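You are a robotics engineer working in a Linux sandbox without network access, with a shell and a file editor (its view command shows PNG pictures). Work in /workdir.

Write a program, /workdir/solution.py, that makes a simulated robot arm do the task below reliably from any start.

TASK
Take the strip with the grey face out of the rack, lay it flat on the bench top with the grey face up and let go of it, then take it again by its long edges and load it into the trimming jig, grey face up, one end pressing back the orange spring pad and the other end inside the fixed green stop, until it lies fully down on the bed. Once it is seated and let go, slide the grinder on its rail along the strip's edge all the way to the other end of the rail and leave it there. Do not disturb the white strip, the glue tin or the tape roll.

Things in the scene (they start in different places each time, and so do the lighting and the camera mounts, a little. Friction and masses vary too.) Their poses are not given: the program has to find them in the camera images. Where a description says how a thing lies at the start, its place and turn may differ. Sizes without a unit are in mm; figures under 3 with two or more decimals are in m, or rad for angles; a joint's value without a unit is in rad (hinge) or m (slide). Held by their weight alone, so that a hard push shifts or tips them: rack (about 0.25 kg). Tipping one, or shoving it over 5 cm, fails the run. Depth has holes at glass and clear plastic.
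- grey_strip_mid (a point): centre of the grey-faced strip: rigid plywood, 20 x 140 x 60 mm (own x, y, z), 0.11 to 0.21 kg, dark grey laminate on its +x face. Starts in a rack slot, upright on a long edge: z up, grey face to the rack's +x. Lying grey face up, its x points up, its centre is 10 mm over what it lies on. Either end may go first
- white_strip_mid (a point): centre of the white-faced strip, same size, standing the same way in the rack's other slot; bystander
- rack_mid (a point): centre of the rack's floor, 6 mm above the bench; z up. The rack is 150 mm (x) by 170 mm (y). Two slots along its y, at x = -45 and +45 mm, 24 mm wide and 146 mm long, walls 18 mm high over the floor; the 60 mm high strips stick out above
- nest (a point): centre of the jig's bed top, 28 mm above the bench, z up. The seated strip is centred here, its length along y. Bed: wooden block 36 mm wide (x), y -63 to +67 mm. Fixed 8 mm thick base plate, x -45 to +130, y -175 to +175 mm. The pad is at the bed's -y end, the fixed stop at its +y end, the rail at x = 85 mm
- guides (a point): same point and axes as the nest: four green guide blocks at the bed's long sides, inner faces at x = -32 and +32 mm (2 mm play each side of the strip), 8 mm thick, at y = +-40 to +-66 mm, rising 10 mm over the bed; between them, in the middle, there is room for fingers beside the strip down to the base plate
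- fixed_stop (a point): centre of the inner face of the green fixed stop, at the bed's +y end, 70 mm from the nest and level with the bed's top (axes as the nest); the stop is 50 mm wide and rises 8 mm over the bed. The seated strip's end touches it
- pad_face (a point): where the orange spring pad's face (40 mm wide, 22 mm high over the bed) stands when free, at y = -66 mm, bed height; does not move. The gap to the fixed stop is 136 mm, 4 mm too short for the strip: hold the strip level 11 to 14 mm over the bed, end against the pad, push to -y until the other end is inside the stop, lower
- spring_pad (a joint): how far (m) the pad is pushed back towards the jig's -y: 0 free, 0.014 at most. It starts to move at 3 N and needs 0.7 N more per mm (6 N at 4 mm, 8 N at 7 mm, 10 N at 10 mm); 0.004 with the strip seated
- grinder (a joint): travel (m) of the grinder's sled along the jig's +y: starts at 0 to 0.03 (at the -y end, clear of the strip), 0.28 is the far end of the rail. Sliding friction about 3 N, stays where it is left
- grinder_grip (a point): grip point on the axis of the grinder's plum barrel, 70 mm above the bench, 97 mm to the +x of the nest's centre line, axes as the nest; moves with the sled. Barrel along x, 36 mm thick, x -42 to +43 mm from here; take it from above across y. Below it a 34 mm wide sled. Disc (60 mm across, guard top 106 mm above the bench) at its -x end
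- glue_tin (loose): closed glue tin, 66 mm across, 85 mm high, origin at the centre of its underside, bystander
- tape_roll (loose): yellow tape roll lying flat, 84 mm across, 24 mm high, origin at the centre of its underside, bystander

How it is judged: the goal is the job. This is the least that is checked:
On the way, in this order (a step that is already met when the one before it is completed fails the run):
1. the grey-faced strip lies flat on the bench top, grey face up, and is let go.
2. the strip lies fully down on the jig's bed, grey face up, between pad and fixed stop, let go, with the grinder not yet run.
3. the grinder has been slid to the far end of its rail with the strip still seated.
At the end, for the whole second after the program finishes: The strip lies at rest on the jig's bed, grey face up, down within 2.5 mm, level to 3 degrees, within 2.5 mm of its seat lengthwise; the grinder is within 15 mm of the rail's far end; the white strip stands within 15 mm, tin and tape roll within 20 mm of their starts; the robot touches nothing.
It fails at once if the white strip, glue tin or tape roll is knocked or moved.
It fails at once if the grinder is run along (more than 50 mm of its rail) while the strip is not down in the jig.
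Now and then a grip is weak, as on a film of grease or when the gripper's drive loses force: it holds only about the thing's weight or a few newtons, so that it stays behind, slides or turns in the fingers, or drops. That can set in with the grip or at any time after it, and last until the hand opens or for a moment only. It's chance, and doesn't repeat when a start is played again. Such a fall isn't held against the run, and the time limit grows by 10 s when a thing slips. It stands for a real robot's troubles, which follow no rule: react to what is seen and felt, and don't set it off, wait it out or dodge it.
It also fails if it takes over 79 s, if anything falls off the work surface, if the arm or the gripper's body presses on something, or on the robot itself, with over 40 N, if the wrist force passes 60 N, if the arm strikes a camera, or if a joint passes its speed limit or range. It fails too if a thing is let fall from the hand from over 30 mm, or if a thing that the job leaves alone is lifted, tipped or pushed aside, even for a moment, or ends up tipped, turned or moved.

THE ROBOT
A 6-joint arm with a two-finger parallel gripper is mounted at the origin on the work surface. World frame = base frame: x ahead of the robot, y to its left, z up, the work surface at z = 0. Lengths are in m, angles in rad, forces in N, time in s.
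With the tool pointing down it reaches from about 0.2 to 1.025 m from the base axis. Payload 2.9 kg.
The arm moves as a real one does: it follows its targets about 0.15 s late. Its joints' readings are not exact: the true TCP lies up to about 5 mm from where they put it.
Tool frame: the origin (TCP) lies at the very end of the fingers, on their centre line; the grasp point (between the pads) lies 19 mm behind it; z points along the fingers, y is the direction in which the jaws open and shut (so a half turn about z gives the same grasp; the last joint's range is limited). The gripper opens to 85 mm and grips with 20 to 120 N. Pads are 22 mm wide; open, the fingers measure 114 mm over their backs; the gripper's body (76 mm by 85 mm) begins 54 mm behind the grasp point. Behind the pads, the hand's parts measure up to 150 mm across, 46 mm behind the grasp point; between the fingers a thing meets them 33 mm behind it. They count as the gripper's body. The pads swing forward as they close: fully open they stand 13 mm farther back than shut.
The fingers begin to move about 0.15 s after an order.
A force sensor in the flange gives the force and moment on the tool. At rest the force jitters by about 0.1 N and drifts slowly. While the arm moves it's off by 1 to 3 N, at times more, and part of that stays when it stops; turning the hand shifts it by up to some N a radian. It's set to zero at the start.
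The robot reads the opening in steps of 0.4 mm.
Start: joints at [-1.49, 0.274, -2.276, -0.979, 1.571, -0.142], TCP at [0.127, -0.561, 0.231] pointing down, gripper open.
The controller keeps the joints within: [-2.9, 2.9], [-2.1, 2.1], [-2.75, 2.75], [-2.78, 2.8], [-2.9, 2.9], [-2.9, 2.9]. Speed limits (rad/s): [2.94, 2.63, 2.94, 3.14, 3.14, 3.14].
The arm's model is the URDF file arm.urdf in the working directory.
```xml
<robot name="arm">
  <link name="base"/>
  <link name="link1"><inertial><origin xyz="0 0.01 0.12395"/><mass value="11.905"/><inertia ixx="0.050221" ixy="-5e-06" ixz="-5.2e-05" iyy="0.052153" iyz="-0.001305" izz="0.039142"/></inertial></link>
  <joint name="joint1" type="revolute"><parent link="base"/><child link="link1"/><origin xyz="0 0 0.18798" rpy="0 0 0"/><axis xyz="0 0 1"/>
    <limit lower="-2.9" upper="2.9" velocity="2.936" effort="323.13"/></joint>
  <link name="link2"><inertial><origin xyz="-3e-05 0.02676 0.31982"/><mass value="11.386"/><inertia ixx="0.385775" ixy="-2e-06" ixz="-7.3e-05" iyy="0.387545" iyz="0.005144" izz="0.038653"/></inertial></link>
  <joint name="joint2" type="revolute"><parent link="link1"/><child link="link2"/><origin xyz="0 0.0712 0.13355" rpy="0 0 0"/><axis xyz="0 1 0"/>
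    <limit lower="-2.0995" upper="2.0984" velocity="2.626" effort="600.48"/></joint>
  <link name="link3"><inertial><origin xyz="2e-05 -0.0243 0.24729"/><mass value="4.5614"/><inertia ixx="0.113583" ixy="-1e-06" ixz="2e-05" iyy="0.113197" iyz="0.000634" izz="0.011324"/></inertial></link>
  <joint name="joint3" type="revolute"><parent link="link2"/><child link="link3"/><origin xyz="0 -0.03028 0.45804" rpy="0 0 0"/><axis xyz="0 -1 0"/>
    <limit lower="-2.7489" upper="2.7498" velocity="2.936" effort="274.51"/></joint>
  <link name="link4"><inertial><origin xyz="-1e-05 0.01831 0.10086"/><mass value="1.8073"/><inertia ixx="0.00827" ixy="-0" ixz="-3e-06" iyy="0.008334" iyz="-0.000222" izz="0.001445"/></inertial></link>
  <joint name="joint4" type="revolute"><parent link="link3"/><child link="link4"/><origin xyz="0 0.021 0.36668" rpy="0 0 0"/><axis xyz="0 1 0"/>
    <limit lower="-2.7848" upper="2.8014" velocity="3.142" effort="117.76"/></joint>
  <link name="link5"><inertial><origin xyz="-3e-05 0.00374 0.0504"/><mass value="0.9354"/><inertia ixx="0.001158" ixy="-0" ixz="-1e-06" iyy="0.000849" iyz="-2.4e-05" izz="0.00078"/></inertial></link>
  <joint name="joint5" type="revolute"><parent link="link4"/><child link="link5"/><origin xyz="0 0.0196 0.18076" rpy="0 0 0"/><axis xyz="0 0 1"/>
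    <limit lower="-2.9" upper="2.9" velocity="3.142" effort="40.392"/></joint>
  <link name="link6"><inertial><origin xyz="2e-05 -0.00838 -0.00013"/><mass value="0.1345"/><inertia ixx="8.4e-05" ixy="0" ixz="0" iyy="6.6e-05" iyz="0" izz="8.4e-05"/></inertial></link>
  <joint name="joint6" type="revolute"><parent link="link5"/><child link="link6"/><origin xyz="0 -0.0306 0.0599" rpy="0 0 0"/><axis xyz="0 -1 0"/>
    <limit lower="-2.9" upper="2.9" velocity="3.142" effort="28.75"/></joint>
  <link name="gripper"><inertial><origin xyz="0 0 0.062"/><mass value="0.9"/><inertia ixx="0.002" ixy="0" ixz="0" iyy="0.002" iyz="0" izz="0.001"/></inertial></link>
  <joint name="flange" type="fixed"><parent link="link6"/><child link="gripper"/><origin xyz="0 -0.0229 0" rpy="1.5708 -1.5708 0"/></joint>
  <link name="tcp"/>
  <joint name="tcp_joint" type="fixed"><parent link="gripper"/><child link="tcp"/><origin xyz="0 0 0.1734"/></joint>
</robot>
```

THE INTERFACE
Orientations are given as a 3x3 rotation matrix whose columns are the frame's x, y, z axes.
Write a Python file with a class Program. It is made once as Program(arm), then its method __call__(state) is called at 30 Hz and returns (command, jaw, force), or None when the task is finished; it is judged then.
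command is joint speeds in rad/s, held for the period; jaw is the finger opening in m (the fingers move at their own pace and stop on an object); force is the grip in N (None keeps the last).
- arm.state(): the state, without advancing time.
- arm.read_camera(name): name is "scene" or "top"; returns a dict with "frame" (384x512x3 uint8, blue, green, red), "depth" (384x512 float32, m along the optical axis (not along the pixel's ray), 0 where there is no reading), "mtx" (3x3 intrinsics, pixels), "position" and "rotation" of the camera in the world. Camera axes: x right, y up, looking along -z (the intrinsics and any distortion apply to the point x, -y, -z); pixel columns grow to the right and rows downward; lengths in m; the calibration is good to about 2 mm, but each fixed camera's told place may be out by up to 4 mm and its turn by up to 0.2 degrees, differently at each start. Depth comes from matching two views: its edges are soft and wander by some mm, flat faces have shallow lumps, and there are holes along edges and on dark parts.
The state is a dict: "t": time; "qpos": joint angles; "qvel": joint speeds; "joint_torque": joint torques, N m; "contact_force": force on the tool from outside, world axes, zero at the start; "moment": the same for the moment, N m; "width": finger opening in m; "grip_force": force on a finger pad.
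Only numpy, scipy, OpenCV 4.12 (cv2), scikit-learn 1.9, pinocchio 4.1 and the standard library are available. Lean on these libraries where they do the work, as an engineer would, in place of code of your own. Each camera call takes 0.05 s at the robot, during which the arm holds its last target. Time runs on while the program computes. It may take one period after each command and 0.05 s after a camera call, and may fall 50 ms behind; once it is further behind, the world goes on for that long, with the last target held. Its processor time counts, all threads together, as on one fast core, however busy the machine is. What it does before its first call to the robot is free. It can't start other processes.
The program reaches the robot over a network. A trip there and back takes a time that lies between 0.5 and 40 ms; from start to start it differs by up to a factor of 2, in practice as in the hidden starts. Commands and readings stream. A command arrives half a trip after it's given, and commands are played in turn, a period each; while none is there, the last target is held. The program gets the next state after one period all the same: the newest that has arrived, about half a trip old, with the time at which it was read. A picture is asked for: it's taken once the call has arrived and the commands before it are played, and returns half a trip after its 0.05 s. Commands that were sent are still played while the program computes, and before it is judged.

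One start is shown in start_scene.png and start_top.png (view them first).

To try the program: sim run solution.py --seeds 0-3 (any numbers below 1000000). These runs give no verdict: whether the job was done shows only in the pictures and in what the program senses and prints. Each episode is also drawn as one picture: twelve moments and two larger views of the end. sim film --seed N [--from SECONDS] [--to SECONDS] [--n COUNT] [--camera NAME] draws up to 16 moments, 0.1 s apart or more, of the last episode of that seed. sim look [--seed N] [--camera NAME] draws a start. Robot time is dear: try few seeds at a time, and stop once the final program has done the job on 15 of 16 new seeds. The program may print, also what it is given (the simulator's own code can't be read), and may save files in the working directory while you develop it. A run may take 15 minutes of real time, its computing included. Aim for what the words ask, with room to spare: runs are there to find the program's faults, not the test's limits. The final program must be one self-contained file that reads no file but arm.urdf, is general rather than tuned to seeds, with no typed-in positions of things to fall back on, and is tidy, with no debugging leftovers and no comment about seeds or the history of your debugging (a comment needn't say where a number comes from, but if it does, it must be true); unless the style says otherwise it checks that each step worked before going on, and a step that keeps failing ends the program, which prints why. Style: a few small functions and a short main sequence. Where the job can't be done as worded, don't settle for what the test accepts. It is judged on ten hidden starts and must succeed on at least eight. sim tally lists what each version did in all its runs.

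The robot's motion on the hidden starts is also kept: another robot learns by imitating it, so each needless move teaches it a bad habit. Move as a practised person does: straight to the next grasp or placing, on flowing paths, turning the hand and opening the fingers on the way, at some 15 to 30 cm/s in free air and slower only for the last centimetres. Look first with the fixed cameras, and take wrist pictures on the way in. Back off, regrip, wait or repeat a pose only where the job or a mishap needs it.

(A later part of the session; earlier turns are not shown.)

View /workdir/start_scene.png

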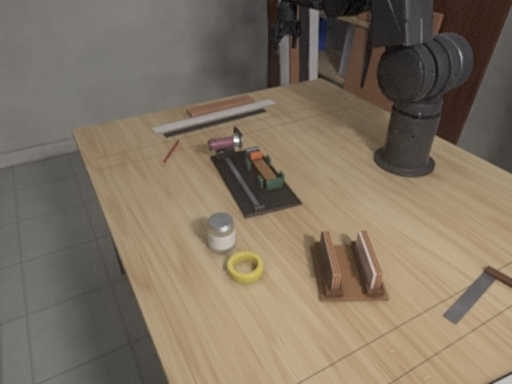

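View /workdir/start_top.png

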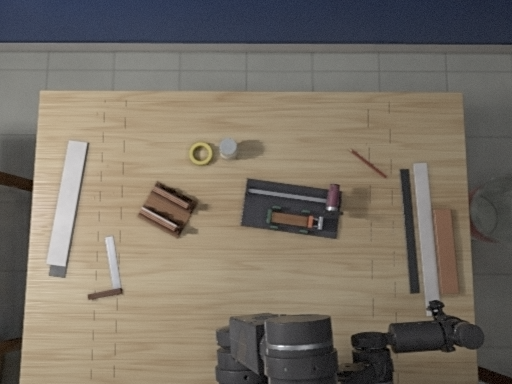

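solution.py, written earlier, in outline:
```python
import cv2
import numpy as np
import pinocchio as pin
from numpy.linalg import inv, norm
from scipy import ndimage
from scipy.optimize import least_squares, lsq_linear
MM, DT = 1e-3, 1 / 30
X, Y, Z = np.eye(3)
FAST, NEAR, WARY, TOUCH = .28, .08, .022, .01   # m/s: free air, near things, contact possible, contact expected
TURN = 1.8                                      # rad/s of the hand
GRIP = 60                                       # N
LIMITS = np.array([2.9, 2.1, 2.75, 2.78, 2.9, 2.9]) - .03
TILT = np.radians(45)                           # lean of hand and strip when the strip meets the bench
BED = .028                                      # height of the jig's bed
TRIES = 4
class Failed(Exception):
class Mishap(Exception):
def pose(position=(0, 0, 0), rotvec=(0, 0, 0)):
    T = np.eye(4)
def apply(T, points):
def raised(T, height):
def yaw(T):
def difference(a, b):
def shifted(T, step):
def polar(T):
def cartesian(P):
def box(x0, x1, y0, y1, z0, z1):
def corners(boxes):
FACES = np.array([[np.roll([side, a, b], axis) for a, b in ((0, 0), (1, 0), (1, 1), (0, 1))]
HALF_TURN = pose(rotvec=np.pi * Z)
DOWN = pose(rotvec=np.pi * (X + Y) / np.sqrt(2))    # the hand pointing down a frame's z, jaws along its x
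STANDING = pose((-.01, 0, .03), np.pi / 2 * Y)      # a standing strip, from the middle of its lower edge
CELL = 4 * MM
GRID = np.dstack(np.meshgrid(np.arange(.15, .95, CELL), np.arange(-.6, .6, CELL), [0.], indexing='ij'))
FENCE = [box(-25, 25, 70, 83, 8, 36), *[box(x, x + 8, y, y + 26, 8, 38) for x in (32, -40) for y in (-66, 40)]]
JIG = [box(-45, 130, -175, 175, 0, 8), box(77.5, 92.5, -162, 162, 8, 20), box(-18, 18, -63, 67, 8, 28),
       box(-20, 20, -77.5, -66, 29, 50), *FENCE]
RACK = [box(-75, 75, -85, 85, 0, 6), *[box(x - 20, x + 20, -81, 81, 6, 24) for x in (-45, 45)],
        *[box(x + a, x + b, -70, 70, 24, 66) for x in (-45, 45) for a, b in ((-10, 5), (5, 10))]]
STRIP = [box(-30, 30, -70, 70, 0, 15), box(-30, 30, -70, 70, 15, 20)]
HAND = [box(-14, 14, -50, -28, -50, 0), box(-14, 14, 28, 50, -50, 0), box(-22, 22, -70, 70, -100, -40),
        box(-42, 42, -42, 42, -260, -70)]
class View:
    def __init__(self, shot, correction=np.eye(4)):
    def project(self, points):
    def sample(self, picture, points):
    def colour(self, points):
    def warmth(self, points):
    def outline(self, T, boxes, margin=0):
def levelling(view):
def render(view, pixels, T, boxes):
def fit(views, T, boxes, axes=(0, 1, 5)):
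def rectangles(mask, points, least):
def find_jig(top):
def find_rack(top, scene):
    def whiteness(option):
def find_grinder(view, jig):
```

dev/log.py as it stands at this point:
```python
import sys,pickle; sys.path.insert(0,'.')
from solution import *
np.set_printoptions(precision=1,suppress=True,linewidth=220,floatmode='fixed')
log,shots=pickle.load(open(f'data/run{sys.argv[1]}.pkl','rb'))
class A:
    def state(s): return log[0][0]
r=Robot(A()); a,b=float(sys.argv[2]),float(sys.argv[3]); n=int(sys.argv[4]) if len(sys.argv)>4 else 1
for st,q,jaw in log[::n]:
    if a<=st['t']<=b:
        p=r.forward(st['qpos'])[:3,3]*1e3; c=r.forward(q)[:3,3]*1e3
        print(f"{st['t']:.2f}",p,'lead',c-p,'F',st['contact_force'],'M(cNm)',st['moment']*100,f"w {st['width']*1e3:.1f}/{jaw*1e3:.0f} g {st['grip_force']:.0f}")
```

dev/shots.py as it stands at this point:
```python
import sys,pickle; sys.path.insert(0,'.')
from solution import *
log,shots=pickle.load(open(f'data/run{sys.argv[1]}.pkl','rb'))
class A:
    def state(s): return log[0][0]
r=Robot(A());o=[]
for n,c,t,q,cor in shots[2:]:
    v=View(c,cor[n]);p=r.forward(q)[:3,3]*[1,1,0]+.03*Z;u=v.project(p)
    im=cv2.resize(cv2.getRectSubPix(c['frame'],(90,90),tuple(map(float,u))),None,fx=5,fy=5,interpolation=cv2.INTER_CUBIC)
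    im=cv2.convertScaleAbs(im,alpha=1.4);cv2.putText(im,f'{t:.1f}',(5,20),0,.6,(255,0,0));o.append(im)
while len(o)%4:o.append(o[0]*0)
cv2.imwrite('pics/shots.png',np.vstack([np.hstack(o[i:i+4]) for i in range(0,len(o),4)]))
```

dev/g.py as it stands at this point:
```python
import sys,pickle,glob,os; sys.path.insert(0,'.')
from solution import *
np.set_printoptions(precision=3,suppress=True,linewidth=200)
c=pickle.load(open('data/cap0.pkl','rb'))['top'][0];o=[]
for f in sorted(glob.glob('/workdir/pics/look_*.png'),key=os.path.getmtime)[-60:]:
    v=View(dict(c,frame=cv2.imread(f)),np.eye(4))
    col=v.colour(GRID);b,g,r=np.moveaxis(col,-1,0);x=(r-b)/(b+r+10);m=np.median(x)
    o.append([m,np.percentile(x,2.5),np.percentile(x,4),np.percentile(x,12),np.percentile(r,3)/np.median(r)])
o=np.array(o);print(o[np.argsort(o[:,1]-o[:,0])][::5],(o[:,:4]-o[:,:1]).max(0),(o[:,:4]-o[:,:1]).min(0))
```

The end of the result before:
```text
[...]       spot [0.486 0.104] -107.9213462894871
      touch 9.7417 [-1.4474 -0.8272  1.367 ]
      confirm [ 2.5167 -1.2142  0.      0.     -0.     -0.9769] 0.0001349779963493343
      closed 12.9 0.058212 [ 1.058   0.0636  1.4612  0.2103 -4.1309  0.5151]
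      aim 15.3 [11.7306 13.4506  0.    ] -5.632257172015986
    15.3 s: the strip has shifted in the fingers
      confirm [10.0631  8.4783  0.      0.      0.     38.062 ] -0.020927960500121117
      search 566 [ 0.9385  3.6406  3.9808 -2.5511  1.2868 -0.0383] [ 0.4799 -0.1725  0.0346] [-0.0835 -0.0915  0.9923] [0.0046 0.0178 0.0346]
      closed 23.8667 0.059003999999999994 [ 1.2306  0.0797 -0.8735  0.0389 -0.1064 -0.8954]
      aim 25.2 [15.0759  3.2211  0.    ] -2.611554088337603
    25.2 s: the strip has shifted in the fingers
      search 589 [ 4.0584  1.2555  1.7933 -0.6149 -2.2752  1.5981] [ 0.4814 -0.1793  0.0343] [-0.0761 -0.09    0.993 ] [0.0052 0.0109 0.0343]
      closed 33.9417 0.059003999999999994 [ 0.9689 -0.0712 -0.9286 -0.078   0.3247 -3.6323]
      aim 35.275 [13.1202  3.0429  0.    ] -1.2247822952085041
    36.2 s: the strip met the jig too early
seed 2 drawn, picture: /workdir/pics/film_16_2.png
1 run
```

```bash
cd /workdir; cat > dev/shots.py <<'E'
import sys,pickle; sys.path.insert(0,'dev')
from src import *
log,shots=pickle.load(open(f'data/run{sys.argv[1]}.pkl','rb'))
class A:
    def state(s): return log[0][0]
r=Robot(A());o=[]
for n,c,t,q,cor in shots[2:]:
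    v=View(c);p=r.forward(q)[:3,3]*[1,1,0]+.03*Z;u=v.project(p)
    im=cv2.resize(cv2.getRectSubPix(c['frame'],(110,110),tuple(map(float,u))),None,fx=4,fy=4,interpolation=cv2.INTER_CUBIC)
    im=cv2.convertScaleAbs(im,alpha=1.4);cv2.putText(im,f'{t:.1f}',(5,20),0,.6,(255,0,0));o.append(im)
while len(o)%4:o.append(o[0]*0)
cv2.imwrite('pics/shots.png',np.vstack([np.hstack(o[i:i+4]) for i in range(0,len(o),4)]))
E
python dev/shots.py 3; sed -i "s/sys.path.insert(0,'.')/sys.path.insert(0,'dev')/; s/from solution/from src/" dev/log.py; python dev/log.py 3 12 19 3;python dev/log.py 3 35.2 37
```

View /workdir/pics/shots.png

```text
12.07 [485.4 104.4  35.8] lead [  3.1  -1.6 -21.0] F [ 0.4  1.1 -0.3] M(cNm) [-1.4  1.4 -1.6] w 85.1/85 g 0
12.17 [484.9 104.1  21.8] lead [  3.6  -1.3 -14.1] F [ 0.6  1.8 -1.3] M(cNm) [-1.8  0.4 -0.9] w 85.1/85 g 0
12.27 [485.0 104.0  12.9] lead [ 3.5 -1.2 -9.4] F [0.5 0.2 0.3] M(cNm) [-1.7 -0.3 -1.6] w 85.1/85 g 0
12.37 [486.1 103.8   7.0] lead [ 2.4 -1.0 -4.9] F [-0.4  1.5  0.1] M(cNm) [-2.0  1.2 -0.4] w 85.1/85 g 0
12.47 [487.3 103.4   3.5] lead [ 1.2 -0.7 -1.5] F [-0.2  0.4 -0.0] M(cNm) [-1.4 -0.3 -1.2] w 85.1/0 g 0
12.57 [488.2 103.1   2.5] lead [ 0.3 -0.3 -0.5] F [ 0.2  0.7 -0.3] M(cNm) [-1.0  1.2 -0.0] w 85.1/0 g 0
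12.67 [488.7 102.9   2.7] lead [-0.2 -0.2 -0.7] F [-0.6  0.5  0.0] M(cNm) [-1.1 -2.1 -2.1] w 80.4/0 g 0
12.77 [488.9 102.8   2.9] lead [-0.4 -0.1 -0.9] F [-1.0  1.2  1.8] M(cNm) [-25.3  15.8  -0.5] w 66.9/0 g 1
12.87 [489.6 102.9   3.5] lead [-1.1 -0.1 -1.5] F [-1.8  0.7  6.6] M(cNm) [-27.4  36.9  -3.7] w 58.2/0 g 64
12.97 [489.6 102.9   3.5] lead [-1.0 -0.1 -0.9] F [-0.8  0.2  6.0] M(cNm) [-24.4  16.4  -0.5] w 58.2/0 g 64
13.07 [489.6 102.9   3.5] lead [-1.1 -0.1  2.7] F [-0.8  0.1  5.4] M(cNm) [-24.2  15.0  -2.0] w 58.2/0 g 64
13.17 [489.6 102.9   3.5] lead [-1.1 -0.1 12.7] F [-0.9  0.3  5.8] M(cNm) [-26.4  14.9  -2.7] w 58.2/0 g 64
13.27 [489.0 102.8   4.3] lead [-0.5 -0.1 30.2] F [-0.3  1.7 -3.0] M(cNm) [-0.7  0.3 -2.5] w 58.2/0 g 64
13.37 [489.7 102.9  14.3] lead [-0.5 -2.7 42.6] F [ 0.2  1.0 -3.2] M(cNm) [-1.0 -2.7 -0.5] w 58.2/0 g 64
13.47 [489.8 102.3  33.0] lead [  2.0 -13.5  40.5] F [-0.1  1.6 -2.3] M(cNm) [ 2.1  0.5 -0.1] w 58.2/0 g 64
13.57 [492.1  98.0  56.1] lead [  3.9 -31.1  23.9] F [-0.8  2.6 -1.8] M(cNm) [ 8.3  2.5 -0.2] w 58.2/0 g 64
13.67 [497.5  85.3  74.9] lead [  2.4 -45.4   6.7] F [-0.0  1.6 -0.1] M(cNm) [ 6.4  2.3 -0.7] w 58.2/0 g 64
13.77 [501.9  63.2  82.7] lead [  0.4 -51.1   0.2] F [ 0.3  2.0 -1.4] M(cNm) [ 4.7 -0.1 -0.3] w 58.2/0 g 64
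13.87 [503.2  36.3  82.7] lead [  0.1 -52.1   1.4] F [-0.0  0.9 -2.5] M(cNm) [ 0.5  0.5 -1.2] w 59.8/0 g 12
13.97 [502.9   8.6  81.7] lead [ -0.3 -52.3   3.7] F [-0.1  1.5 -0.8] M(cNm) [-0.7 -2.4 -0.6] w 57.8/0 g 65
14.07 [501.9 -19.2  81.9] lead [ -1.5 -52.5   4.7] F [ 1.1  0.4 -1.1] M(cNm) [-0.2 -0.8 -0.2] w 57.8/0 g 65
14.17 [501.0 -47.1  83.2] lead [ -4.4 -52.4   4.6] F [ 2.0  0.5 -0.4] M(cNm) [-0.4 -1.2 -0.4] w 57.8/0 g 65
14.27 [498.9 -75.0  84.6] lead [ -7.6 -52.0   4.5] F [-0.4  1.7 -1.9] M(cNm) [-1.2 -2.1  0.7] w 57.8/0 g 65
14.37 [ 495.0 -102.7   85.8] lead [-10.1 -50.2   3.2] F [ 1.5 -0.1 -1.8] M(cNm) [-1.4 -0.3 -1.2] w 57.8/0 g 65
14.47 [ 489.7 -130.0   87.0] lead [-10.2 -41.2  -2.1] F [-0.5 -0.3 -1.3] M(cNm) [-3.5 -0.4  1.1] w 57.8/0 g 65
14.57 [ 484.0 -154.6   87.6] lead [ -7.0 -24.2 -10.9] F [-0.8 -0.1 -0.6] M(cNm) [-9.1  2.0  0.4] w 57.8/0 g 65
14.67 [ 480.2 -171.8   86.6] lead [ -3.6  -8.0 -18.0] F [ 0.3 -0.0  0.3] M(cNm) [-10.8   4.2  -1.5] w 57.8/0 g 65
14.77 [ 478.5 -179.1   79.1] lead [ -1.9  -0.7 -15.6] F [-0.4 -0.4 -0.5] M(cNm) [-7.5 -0.2 -1.7] w 57.8/0 g 65
14.87 [ 476.7 -179.2   68.0] lead [-0.0 -0.6 -6.4] F [ 0.5 -0.3 -1.8] M(cNm) [1.3 2.0 0.7] w 57.8/0 g 65
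14.97 [ 475.6 -178.6   61.2] lead [ 1.0 -1.2  0.3] F [-0.5 -0.2 -1.5] M(cNm) [0.3 3.2 0.6] w 57.8/0 g 65
15.07 [ 476.0 -178.9   60.1] lead [ 0.6 -1.0  1.3] F [-0.6  0.3 -1.1] M(cNm) [-0.8  1.0  0.9] w 57.8/0 g 65
15.17 [ 476.6 -179.2   60.7] lead [ 0.1 -0.7  0.8] F [-0.7  0.2 -1.4] M(cNm) [-1.9 -0.3  1.1] w 57.8/0 g 65
15.27 [ 476.7 -179.2   60.8] lead [-0.0 -0.6  0.7] F [-0.5 -0.2 -1.3] M(cNm) [0.3 0.6 0.3] w 57.8/0 g 65
15.43 [ 476.7 -179.3   60.8] lead [-0.1 -0.6  0.6] F [-0.3  0.1 -1.3] M(cNm) [-0.5  2.3  1.3] w 57.8/0 g 65
15.53 [ 476.8 -179.3   60.9] lead [-0.1 -0.5  0.6] F [-0.4 -0.0 -1.0] M(cNm) [-2.0 -0.8  0.4] w 57.8/0 g 65
15.62 [ 476.7 -179.5   60.9] lead [-0.1 -0.3  0.6] F [-0.4  0.0 -1.0] M(cNm) [ 0.0 -0.4  0.0] w 57.8/0 g 65
15.72 [ 476.6 -179.8   60.9] lead [ 0.0 -0.0 -1.6] F [-0.5 -0.3 -1.3] M(cNm) [-0.3  1.9  0.6] w 57.8/0 g 65
15.82 [ 477.2 -180.3   61.6] lead [-0.7  0.6 -4.5] F [-0.3  0.5 -1.3] M(cNm) [-0.3  1.6 -0.7] w 57.8/0 g 65
15.93 [ 478.5 -181.0   62.5] lead [-2.3  1.6 -7.7] F [-0.1  0.0 -0.5] M(cNm) [-2.6  1.1 -1.9] w 57.8/0 g 65
16.02 [ 478.4 -180.9   60.2] lead [-2.7  1.9 -7.6] F [-0.0 -0.5 -0.6] M(cNm) [-0.6  1.7 -0.6] w 57.8/0 g 65
16.12 [ 477.4 -180.3   56.3] lead [-1.9  1.5 -5.9] F [-0.0 -0.2 -1.6] M(cNm) [-1.4  0.9  1.0] w 57.8/0 g 65
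16.23 [ 476.6 -179.9   53.0] lead [-1.1  1.2 -4.7] F [ 0.1 -0.8 -1.0] M(cNm) [-0.3  0.4  2.3] w 57.8/0 g 65
16.32 [ 476.1 -179.6   50.4] lead [-0.5  0.9 -4.4] F [ 0.5 -0.2 -1.1] M(cNm) [-0.1  0.1  0.2] w 57.8/0 g 65
16.43 [ 475.6 -179.3   48.1] lead [ 0.2  0.6 -4.3] F [ 0.6 -0.1 -1.2] M(cNm) [ 0.5 -0.1  1.2] w 57.8/0 g 65
16.52 [ 475.3 -179.2   46.0] lead [ 0.7  0.3 -1.3] F [-0.6 -1.8  4.1] M(cNm) [0.8 5.2 1.8] w 57.8/0 g 66
16.62 [ 475.9 -179.6   44.3] lead [0.1 0.8 0.4] F [-10.7  -4.1  17.5] M(cNm) [-30.3 159.3 -39.4] w 57.8/72 g 67
16.73 [ 476.0 -179.6   44.0] lead [0.0 0.7 0.6] F [-6.9 -1.2  6.6] M(cNm) [ 28.6 108.2 -43.7] w 58.2/72 g 48
16.82 [ 476.0 -179.6   44.0] lead [-0.0  0.7  0.6] F [-0.6 -0.5  0.4] M(cNm) [ 0.1 -0.6  0.4] w 70.9/72 g 0
16.93 [ 476.0 -179.6   44.0] lead [-0.0  0.7  0.7] F [-0.6 -0.3 -0.1] M(cNm) [0.9 1.4 0.4] w 71.7/72 g 0
17.02 [ 476.0 -179.6   44.0] lead [-0.0  0.7  1.5] F [-0.4 -0.6  0.1] M(cNm) [-0.9  0.1  0.9] w 71.7/72 g 0
17.12 [ 475.5 -179.3   43.4] lead [0.5 0.5 5.5] F [-0.2 -0.3 -0.4] M(cNm) [-1.0  0.4  1.2] w 71.7/72 g 0
17.23 [ 475.0 -179.0   43.5] lead [ 1.0  0.2 12.0] F [-0.2  0.2 -0.5] M(cNm) [0.5 1.9 1.9] w 71.7/72 g 0
17.32 [ 475.9 -179.5   47.8] lead [ 0.1  0.7 15.8] F [-0.2  0.5 -0.5] M(cNm) [ 1.2  1.4 -0.2] w 71.7/72 g 0
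17.43 [ 478.0 -180.7   56.5] lead [-2.0  1.9 18.4] F [-0.1  0.1 -1.1] M(cNm) [ 0.3 -0.8  0.0] w 71.7/72 g 0
17.52 [ 479.0 -181.3   66.7] lead [-3.0  2.5 26.2] F [-0.3  0.1 -0.5] M(cNm) [-0.2 -0.4  0.2] w 71.7/72 g 0
17.62 [ 478.1 -180.8   78.3] lead [-2.1  1.9 33.8] F [ 0.2 -0.8 -0.3] M(cNm) [ 1.3 -0.6  0.4] w 71.7/72 g 0
17.73 [ 477.8 -180.6   95.5] lead [-1.8  1.7 27.2] F [-0.5 -0.9 -1.4] M(cNm) [-0.2 -1.4  1.6] w 71.7/72 g 0
17.82 [ 478.6 -181.0  115.3] lead [-2.6  2.2  9.7] F [0.8 0.2 0.5] M(cNm) [-0.6 -0.3  0.6] w 71.7/72 g 0
17.98 [ 478.7 -181.1  129.7] lead [-2.9  1.9 -4.6] F [-0.1 -0.0  1.0] M(cNm) [ 0.1  0.7 -0.9] w 71.7/72 g 0
18.08 [ 477.6 -180.5  128.5] lead [-3.6 -3.4 -2.2] F [ 0.5 -0.2  0.3] M(cNm) [1.3 2.1 0.4] w 71.7/72 g 0
18.18 [ 477.0 -180.2  127.7] lead [ -8.8 -18.1   2.0] F [0.7 0.3 0.5] M(cNm) [ 4.3 -0.0  1.0] w 71.7/72 g 0
18.28 [ 473.5 -184.4  125.8] lead [-15.4 -36.3   9.4] F [1.0 1.5 0.1] M(cNm) [ 7.1 -1.7  1.0] w 71.7/72 g 0
18.38 [ 465.1 -199.0  125.8] lead [-19.6 -45.9  15.5] F [ 1.7 -0.5 -0.4] M(cNm) [ 4.0 -2.9 -1.3] w 71.7/72 g 0
18.48 [ 454.0 -220.6  130.5] lead [-22.2 -48.0  17.0] F [ 1.2  1.0 -0.9] M(cNm) [ 0.7 -0.9  0.3] w 71.7/72 g 0
18.58 [ 441.2 -244.2  136.9] lead [-24.4 -47.1  16.8] F [ 0.0  0.8 -0.3] M(cNm) [ 0.1 -1.5 -0.0] w 71.7/72 g 0
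18.68 [ 427.7 -268.0  143.5] lead [-27.2 -45.2  16.3] F [1.2 0.0 0.3] M(cNm) [-1.8 -0.4  1.0] w 71.7/72 g 0
18.78 [ 412.8 -290.8  149.7] lead [-29.7 -43.5  16.2] F [1.5 0.7 0.6] M(cNm) [-0.1 -0.5  0.3] w 71.7/72 g 0
18.88 [ 396.5 -312.6  155.8] lead [-31.9 -41.8  16.3] F [ 0.6 -0.5 -1.4] M(cNm) [-0.8 -1.4  1.2] w 71.7/72 g 0
18.98 [ 379.2 -333.4  161.8] lead [-34.1 -40.1  16.4] F [ 0.0  0.5 -1.3] M(cNm) [-0.4 -1.1 -0.2] w 71.7/72 g 0
35.21 [ 476.0 -178.4   57.3] lead [ 1.0 -0.6  1.8] F [-0.2  0.1 -1.6] M(cNm) [-0.5 -0.3  0.8] w 58.6/0 g 64
35.24 [ 476.0 -178.4   57.3] lead [ 1.0 -0.6  1.7] F [-0.1 -0.2 -1.4] M(cNm) [0.1 0.9 2.1] w 58.6/0 g 64
35.27 [ 476.0 -178.4   57.3] lead [ 0.9 -0.6  1.7] F [ 0.0 -0.1 -1.5] M(cNm) [ 1.0  1.0 -1.2] w 58.6/0 g 64
35.38 [ 476.1 -178.5   57.3] lead [ 0.6 -0.7  1.4] F [-0.0 -0.0 -1.4] M(cNm) [ 1.2 -0.3 -0.3] w 58.6/0 g 64
35.41 [ 476.1 -178.5   57.3] lead [-0.2 -1.2  0.9] F [ 0.1 -0.3 -1.4] M(cNm) [0.9 1.2 0.3] w 58.6/0 g 64
35.44 [ 476.1 -178.5   57.4] lead [-1.4 -1.8 -0.0] F [-0.1 -0.2 -1.3] M(cNm) [1.0 0.7 0.9] w 58.6/0 g 64
35.48 [ 476.1 -178.6   57.4] lead [-3.1 -2.7 -1.3] F [-0.3 -0.1 -1.7] M(cNm) [ 1.2  0.1 -0.1] w 58.6/0 g 64
35.51 [ 476.3 -178.7   57.7] lead [-5.2 -3.7 -2.9] F [-0.4 -0.1 -2.1] M(cNm) [ 0.8  0.2 -1.0] w 58.6/0 g 64
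35.54 [ 476.7 -178.9   58.2] lead [-7.6 -4.5 -4.8] F [-0.4  0.3 -2.3] M(cNm) [0.7 2.1 1.5] w 58.6/0 g 64
35.58 [ 477.5 -179.4   59.1] lead [-10.1  -5.0  -7.0] F [-0.5  0.1 -2.2] M(cNm) [5.9 2.8 1.6] w 58.6/0 g 64
35.61 [ 478.4 -180.3   60.3] lead [-12.4  -4.9  -9.1] F [ 0.1  0.1 -1.2] M(cNm) [ 5.9 -0.2  1.0] w 58.6/0 g 64
35.64 [ 478.9 -181.6   61.1] lead [-13.8  -4.1 -10.6] F [ 1.0  0.4 -0.7] M(cNm) [ 2.0 -4.2  0.1] w 58.6/0 g 64
35.67 [ 478.5 -182.9   61.1] lead [-13.9  -3.0 -11.0] F [ 1.1  0.7 -0.7] M(cNm) [ 0.2 -6.2 -0.4] w 58.6/0 g 64
35.71 [ 477.1 -184.1   60.1] lead [-12.6  -2.0 -10.1] F [ 0.6 -0.0 -1.0] M(cNm) [-1.4 -4.9 -1.1] w 58.6/0 g 64
35.74 [ 474.8 -184.8   58.3] lead [-10.4  -1.2  -8.3] F [ 0.5  0.1 -1.4] M(cNm) [-2.8 -1.8 -1.1] w 58.6/0 g 64
35.77 [ 472.1 -185.2   56.1] lead [-8.3 -0.9 -6.8] F [ 0.9 -0.7 -0.6] M(cNm) [-0.5  3.3  0.1] w 58.6/0 g 64
35.81 [ 469.5 -185.3   53.8] lead [-6.1 -0.8 -5.3] F [ 0.3 -0.9 -1.1] M(cNm) [-0.8  5.4 -0.9] w 58.6/0 g 64
35.84 [ 467.3 -185.4   51.9] lead [-4.1 -0.9 -4.1] F [-0.3 -0.2 -2.2] M(cNm) [0.4 5.2 0.4] w 58.6/0 g 64
35.88 [ 465.8 -185.4   50.5] lead [-2.7 -0.9 -3.4] F [-0.2  0.1 -2.1] M(cNm) [1.7 5.6 1.9] w 58.6/0 g 64
35.91 [ 464.9 -185.6   49.8] lead [-1.9 -0.7 -3.4] F [ 0.2  0.3 -1.1] M(cNm) [-1.1 -1.6  2.8] w 58.6/0 g 64
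35.94 [ 464.6 -185.9   49.4] lead [-1.6 -0.4 -3.8] F [ 0.1  0.2 -0.4] M(cNm) [-1.8 -1.1  3.8] w 58.6/0 g 64
35.98 [ 464.5 -186.2   49.1] lead [-1.5 -0.1 -4.2] F [0.1 0.4 0.2] M(cNm) [-3.5 -1.1  1.3] w 58.6/0 g 64
36.01 [ 464.4 -186.5   48.7] lead [-1.5  0.2 -4.6] F [0.4 0.6 1.2] M(cNm) [-4.6 -1.4  1.6] w 58.6/0 g 64
36.04 [ 464.4 -186.6   48.3] lead [-1.4  0.4 -4.9] F [0.1 1.0 1.8] M(cNm) [-5.8 -3.0  1.9] w 58.6/0 g 64
36.08 [ 464.3 -186.7   47.7] lead [-1.3  0.5 -5.0] F [0.5 0.9 2.3] M(cNm) [ -7.6 -11.8   4.7] w 58.6/0 g 64
36.11 [ 464.2 -186.7   47.0] lead [-1.2  0.6 -5.1] F [0.4 1.6 3.1] M(cNm) [-15.6 -22.3   7.4] w 58.6/0 g 64
36.14 [ 464.0 -186.6   46.3] lead [-1.0  0.5 -1.3] F [0.8 0.8 4.2] M(cNm) [-28.7 -32.2  11.8] w 58.6/0 g 64
36.17 [ 463.9 -186.5   45.5] lead [-0.9  0.4 -0.5] F [1.4 0.7 5.0] M(cNm) [-40.4 -38.7  12.2] w 58.6/0 g 64
36.21 [ 463.9 -186.6   45.1] lead [-0.9  0.5 -0.1] F [-4.8  6.1 37.7] M(cNm) [ 49.3 117.0   3.1] w 58.6/0 g 68
36.24 [ 464.1 -186.7   45.0] lead [-1.1  0.6  0.0] F [-6.1  7.6 44.1] M(cNm) [ 80.7 144.0 -19.6] w 58.6/0 g 69
36.27 [ 464.1 -186.8   45.0] lead [-1.1  0.7  0.0] F [-4.7  6.1 40.6] M(cNm) [ 47.6 109.2 -23.2] w 58.6/0 g 68
36.31 [ 464.1 -186.8   45.0] lead [-1.1  0.7  0.0] F [-4.0  5.6 40.9] M(cNm) [ 42.7  98.4 -23.1] w 58.6/0 g 68
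36.34 [ 464.1 -186.8   45.0] lead [-1.1  0.7  0.0] F [-3.7  5.6 40.8] M(cNm) [ 43.6  95.6 -24.7] w 58.6/0 g 68
36.38 [ 464.1 -186.8   45.0] lead [-1.1  0.7  0.0] F [-3.8  5.7 40.7] M(cNm) [ 42.8  91.0 -24.1] w 58.6/0 g 68
36.41 [ 464.1 -186.8   45.0] lead [-1.1  0.7  0.0] F [-3.6  5.6 40.8] M(cNm) [ 43.6  92.5 -23.9] w 58.6/0 g 68
36.44 [ 464.1 -186.8   45.0] lead [-1.1  0.7  0.0] F [-4.0  5.5 40.8] M(cNm) [ 43.0  92.4 -24.5] w 58.6/0 g 68
36.48 [ 464.1 -186.8   45.0] lead [-1.1  0.7 -0.7] F [-3.6  5.5 40.8] M(cNm) [ 43.2  93.5 -23.9] w 58.6/0 g 68
36.51 [ 464.1 -186.8   45.0] lead [-1.1  0.7 -1.5] F [-3.7  5.6 40.5] M(cNm) [ 43.9  93.0 -25.6] w 58.6/0 g 68
36.54 [ 464.1 -186.8   45.0] lead [-1.1  0.7 -2.2] F [-4.0  5.4 40.8] M(cNm) [ 41.9  91.7 -24.9] w 58.6/0 g 68
36.58 [ 464.1 -186.8   45.0] lead [-1.1  0.7 -2.9] F [-3.6  5.7 40.6] M(cNm) [ 43.0  92.7 -24.4] w 58.6/0 g 68
36.61 [ 464.1 -186.8   45.0] lead [-1.1  0.7 -3.7] F [-3.5  5.7 40.6] M(cNm) [ 41.4  92.5 -23.6] w 58.6/0 g 68
36.64 [ 464.1 -186.8   45.0] lead [-1.1  0.7 -4.4] F [-3.7  5.5 40.3] M(cNm) [ 42.4  90.6 -24.4] w 58.6/0 g 68
36.67 [ 464.1 -186.8   45.0] lead [-1.1  0.7 -5.2] F [-6.3  6.7 36.5] M(cNm) [ 66.4 139.8 -23.9] w 58.6/0 g 68
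36.71 [ 464.2 -186.9   45.0] lead [-1.2  0.8 -5.9] F [-9.5  7.0 41.4] M(cNm) [ 70.0 207.6 -31.6] w 58.6/0 g 69
36.74 [ 464.3 -187.0   44.9] lead [-1.3  0.9 -1.3] F [-11.8   9.4  52.0] M(cNm) [106.7 260.3 -49.0] w 58.6/0 g 70
36.77 [ 464.5 -187.2   44.8] lead [-1.5  1.1 -1.2] F [-14.1  11.6  64.9] M(cNm) [139.2 320.0 -59.2] w 58.6/73 g 72
```

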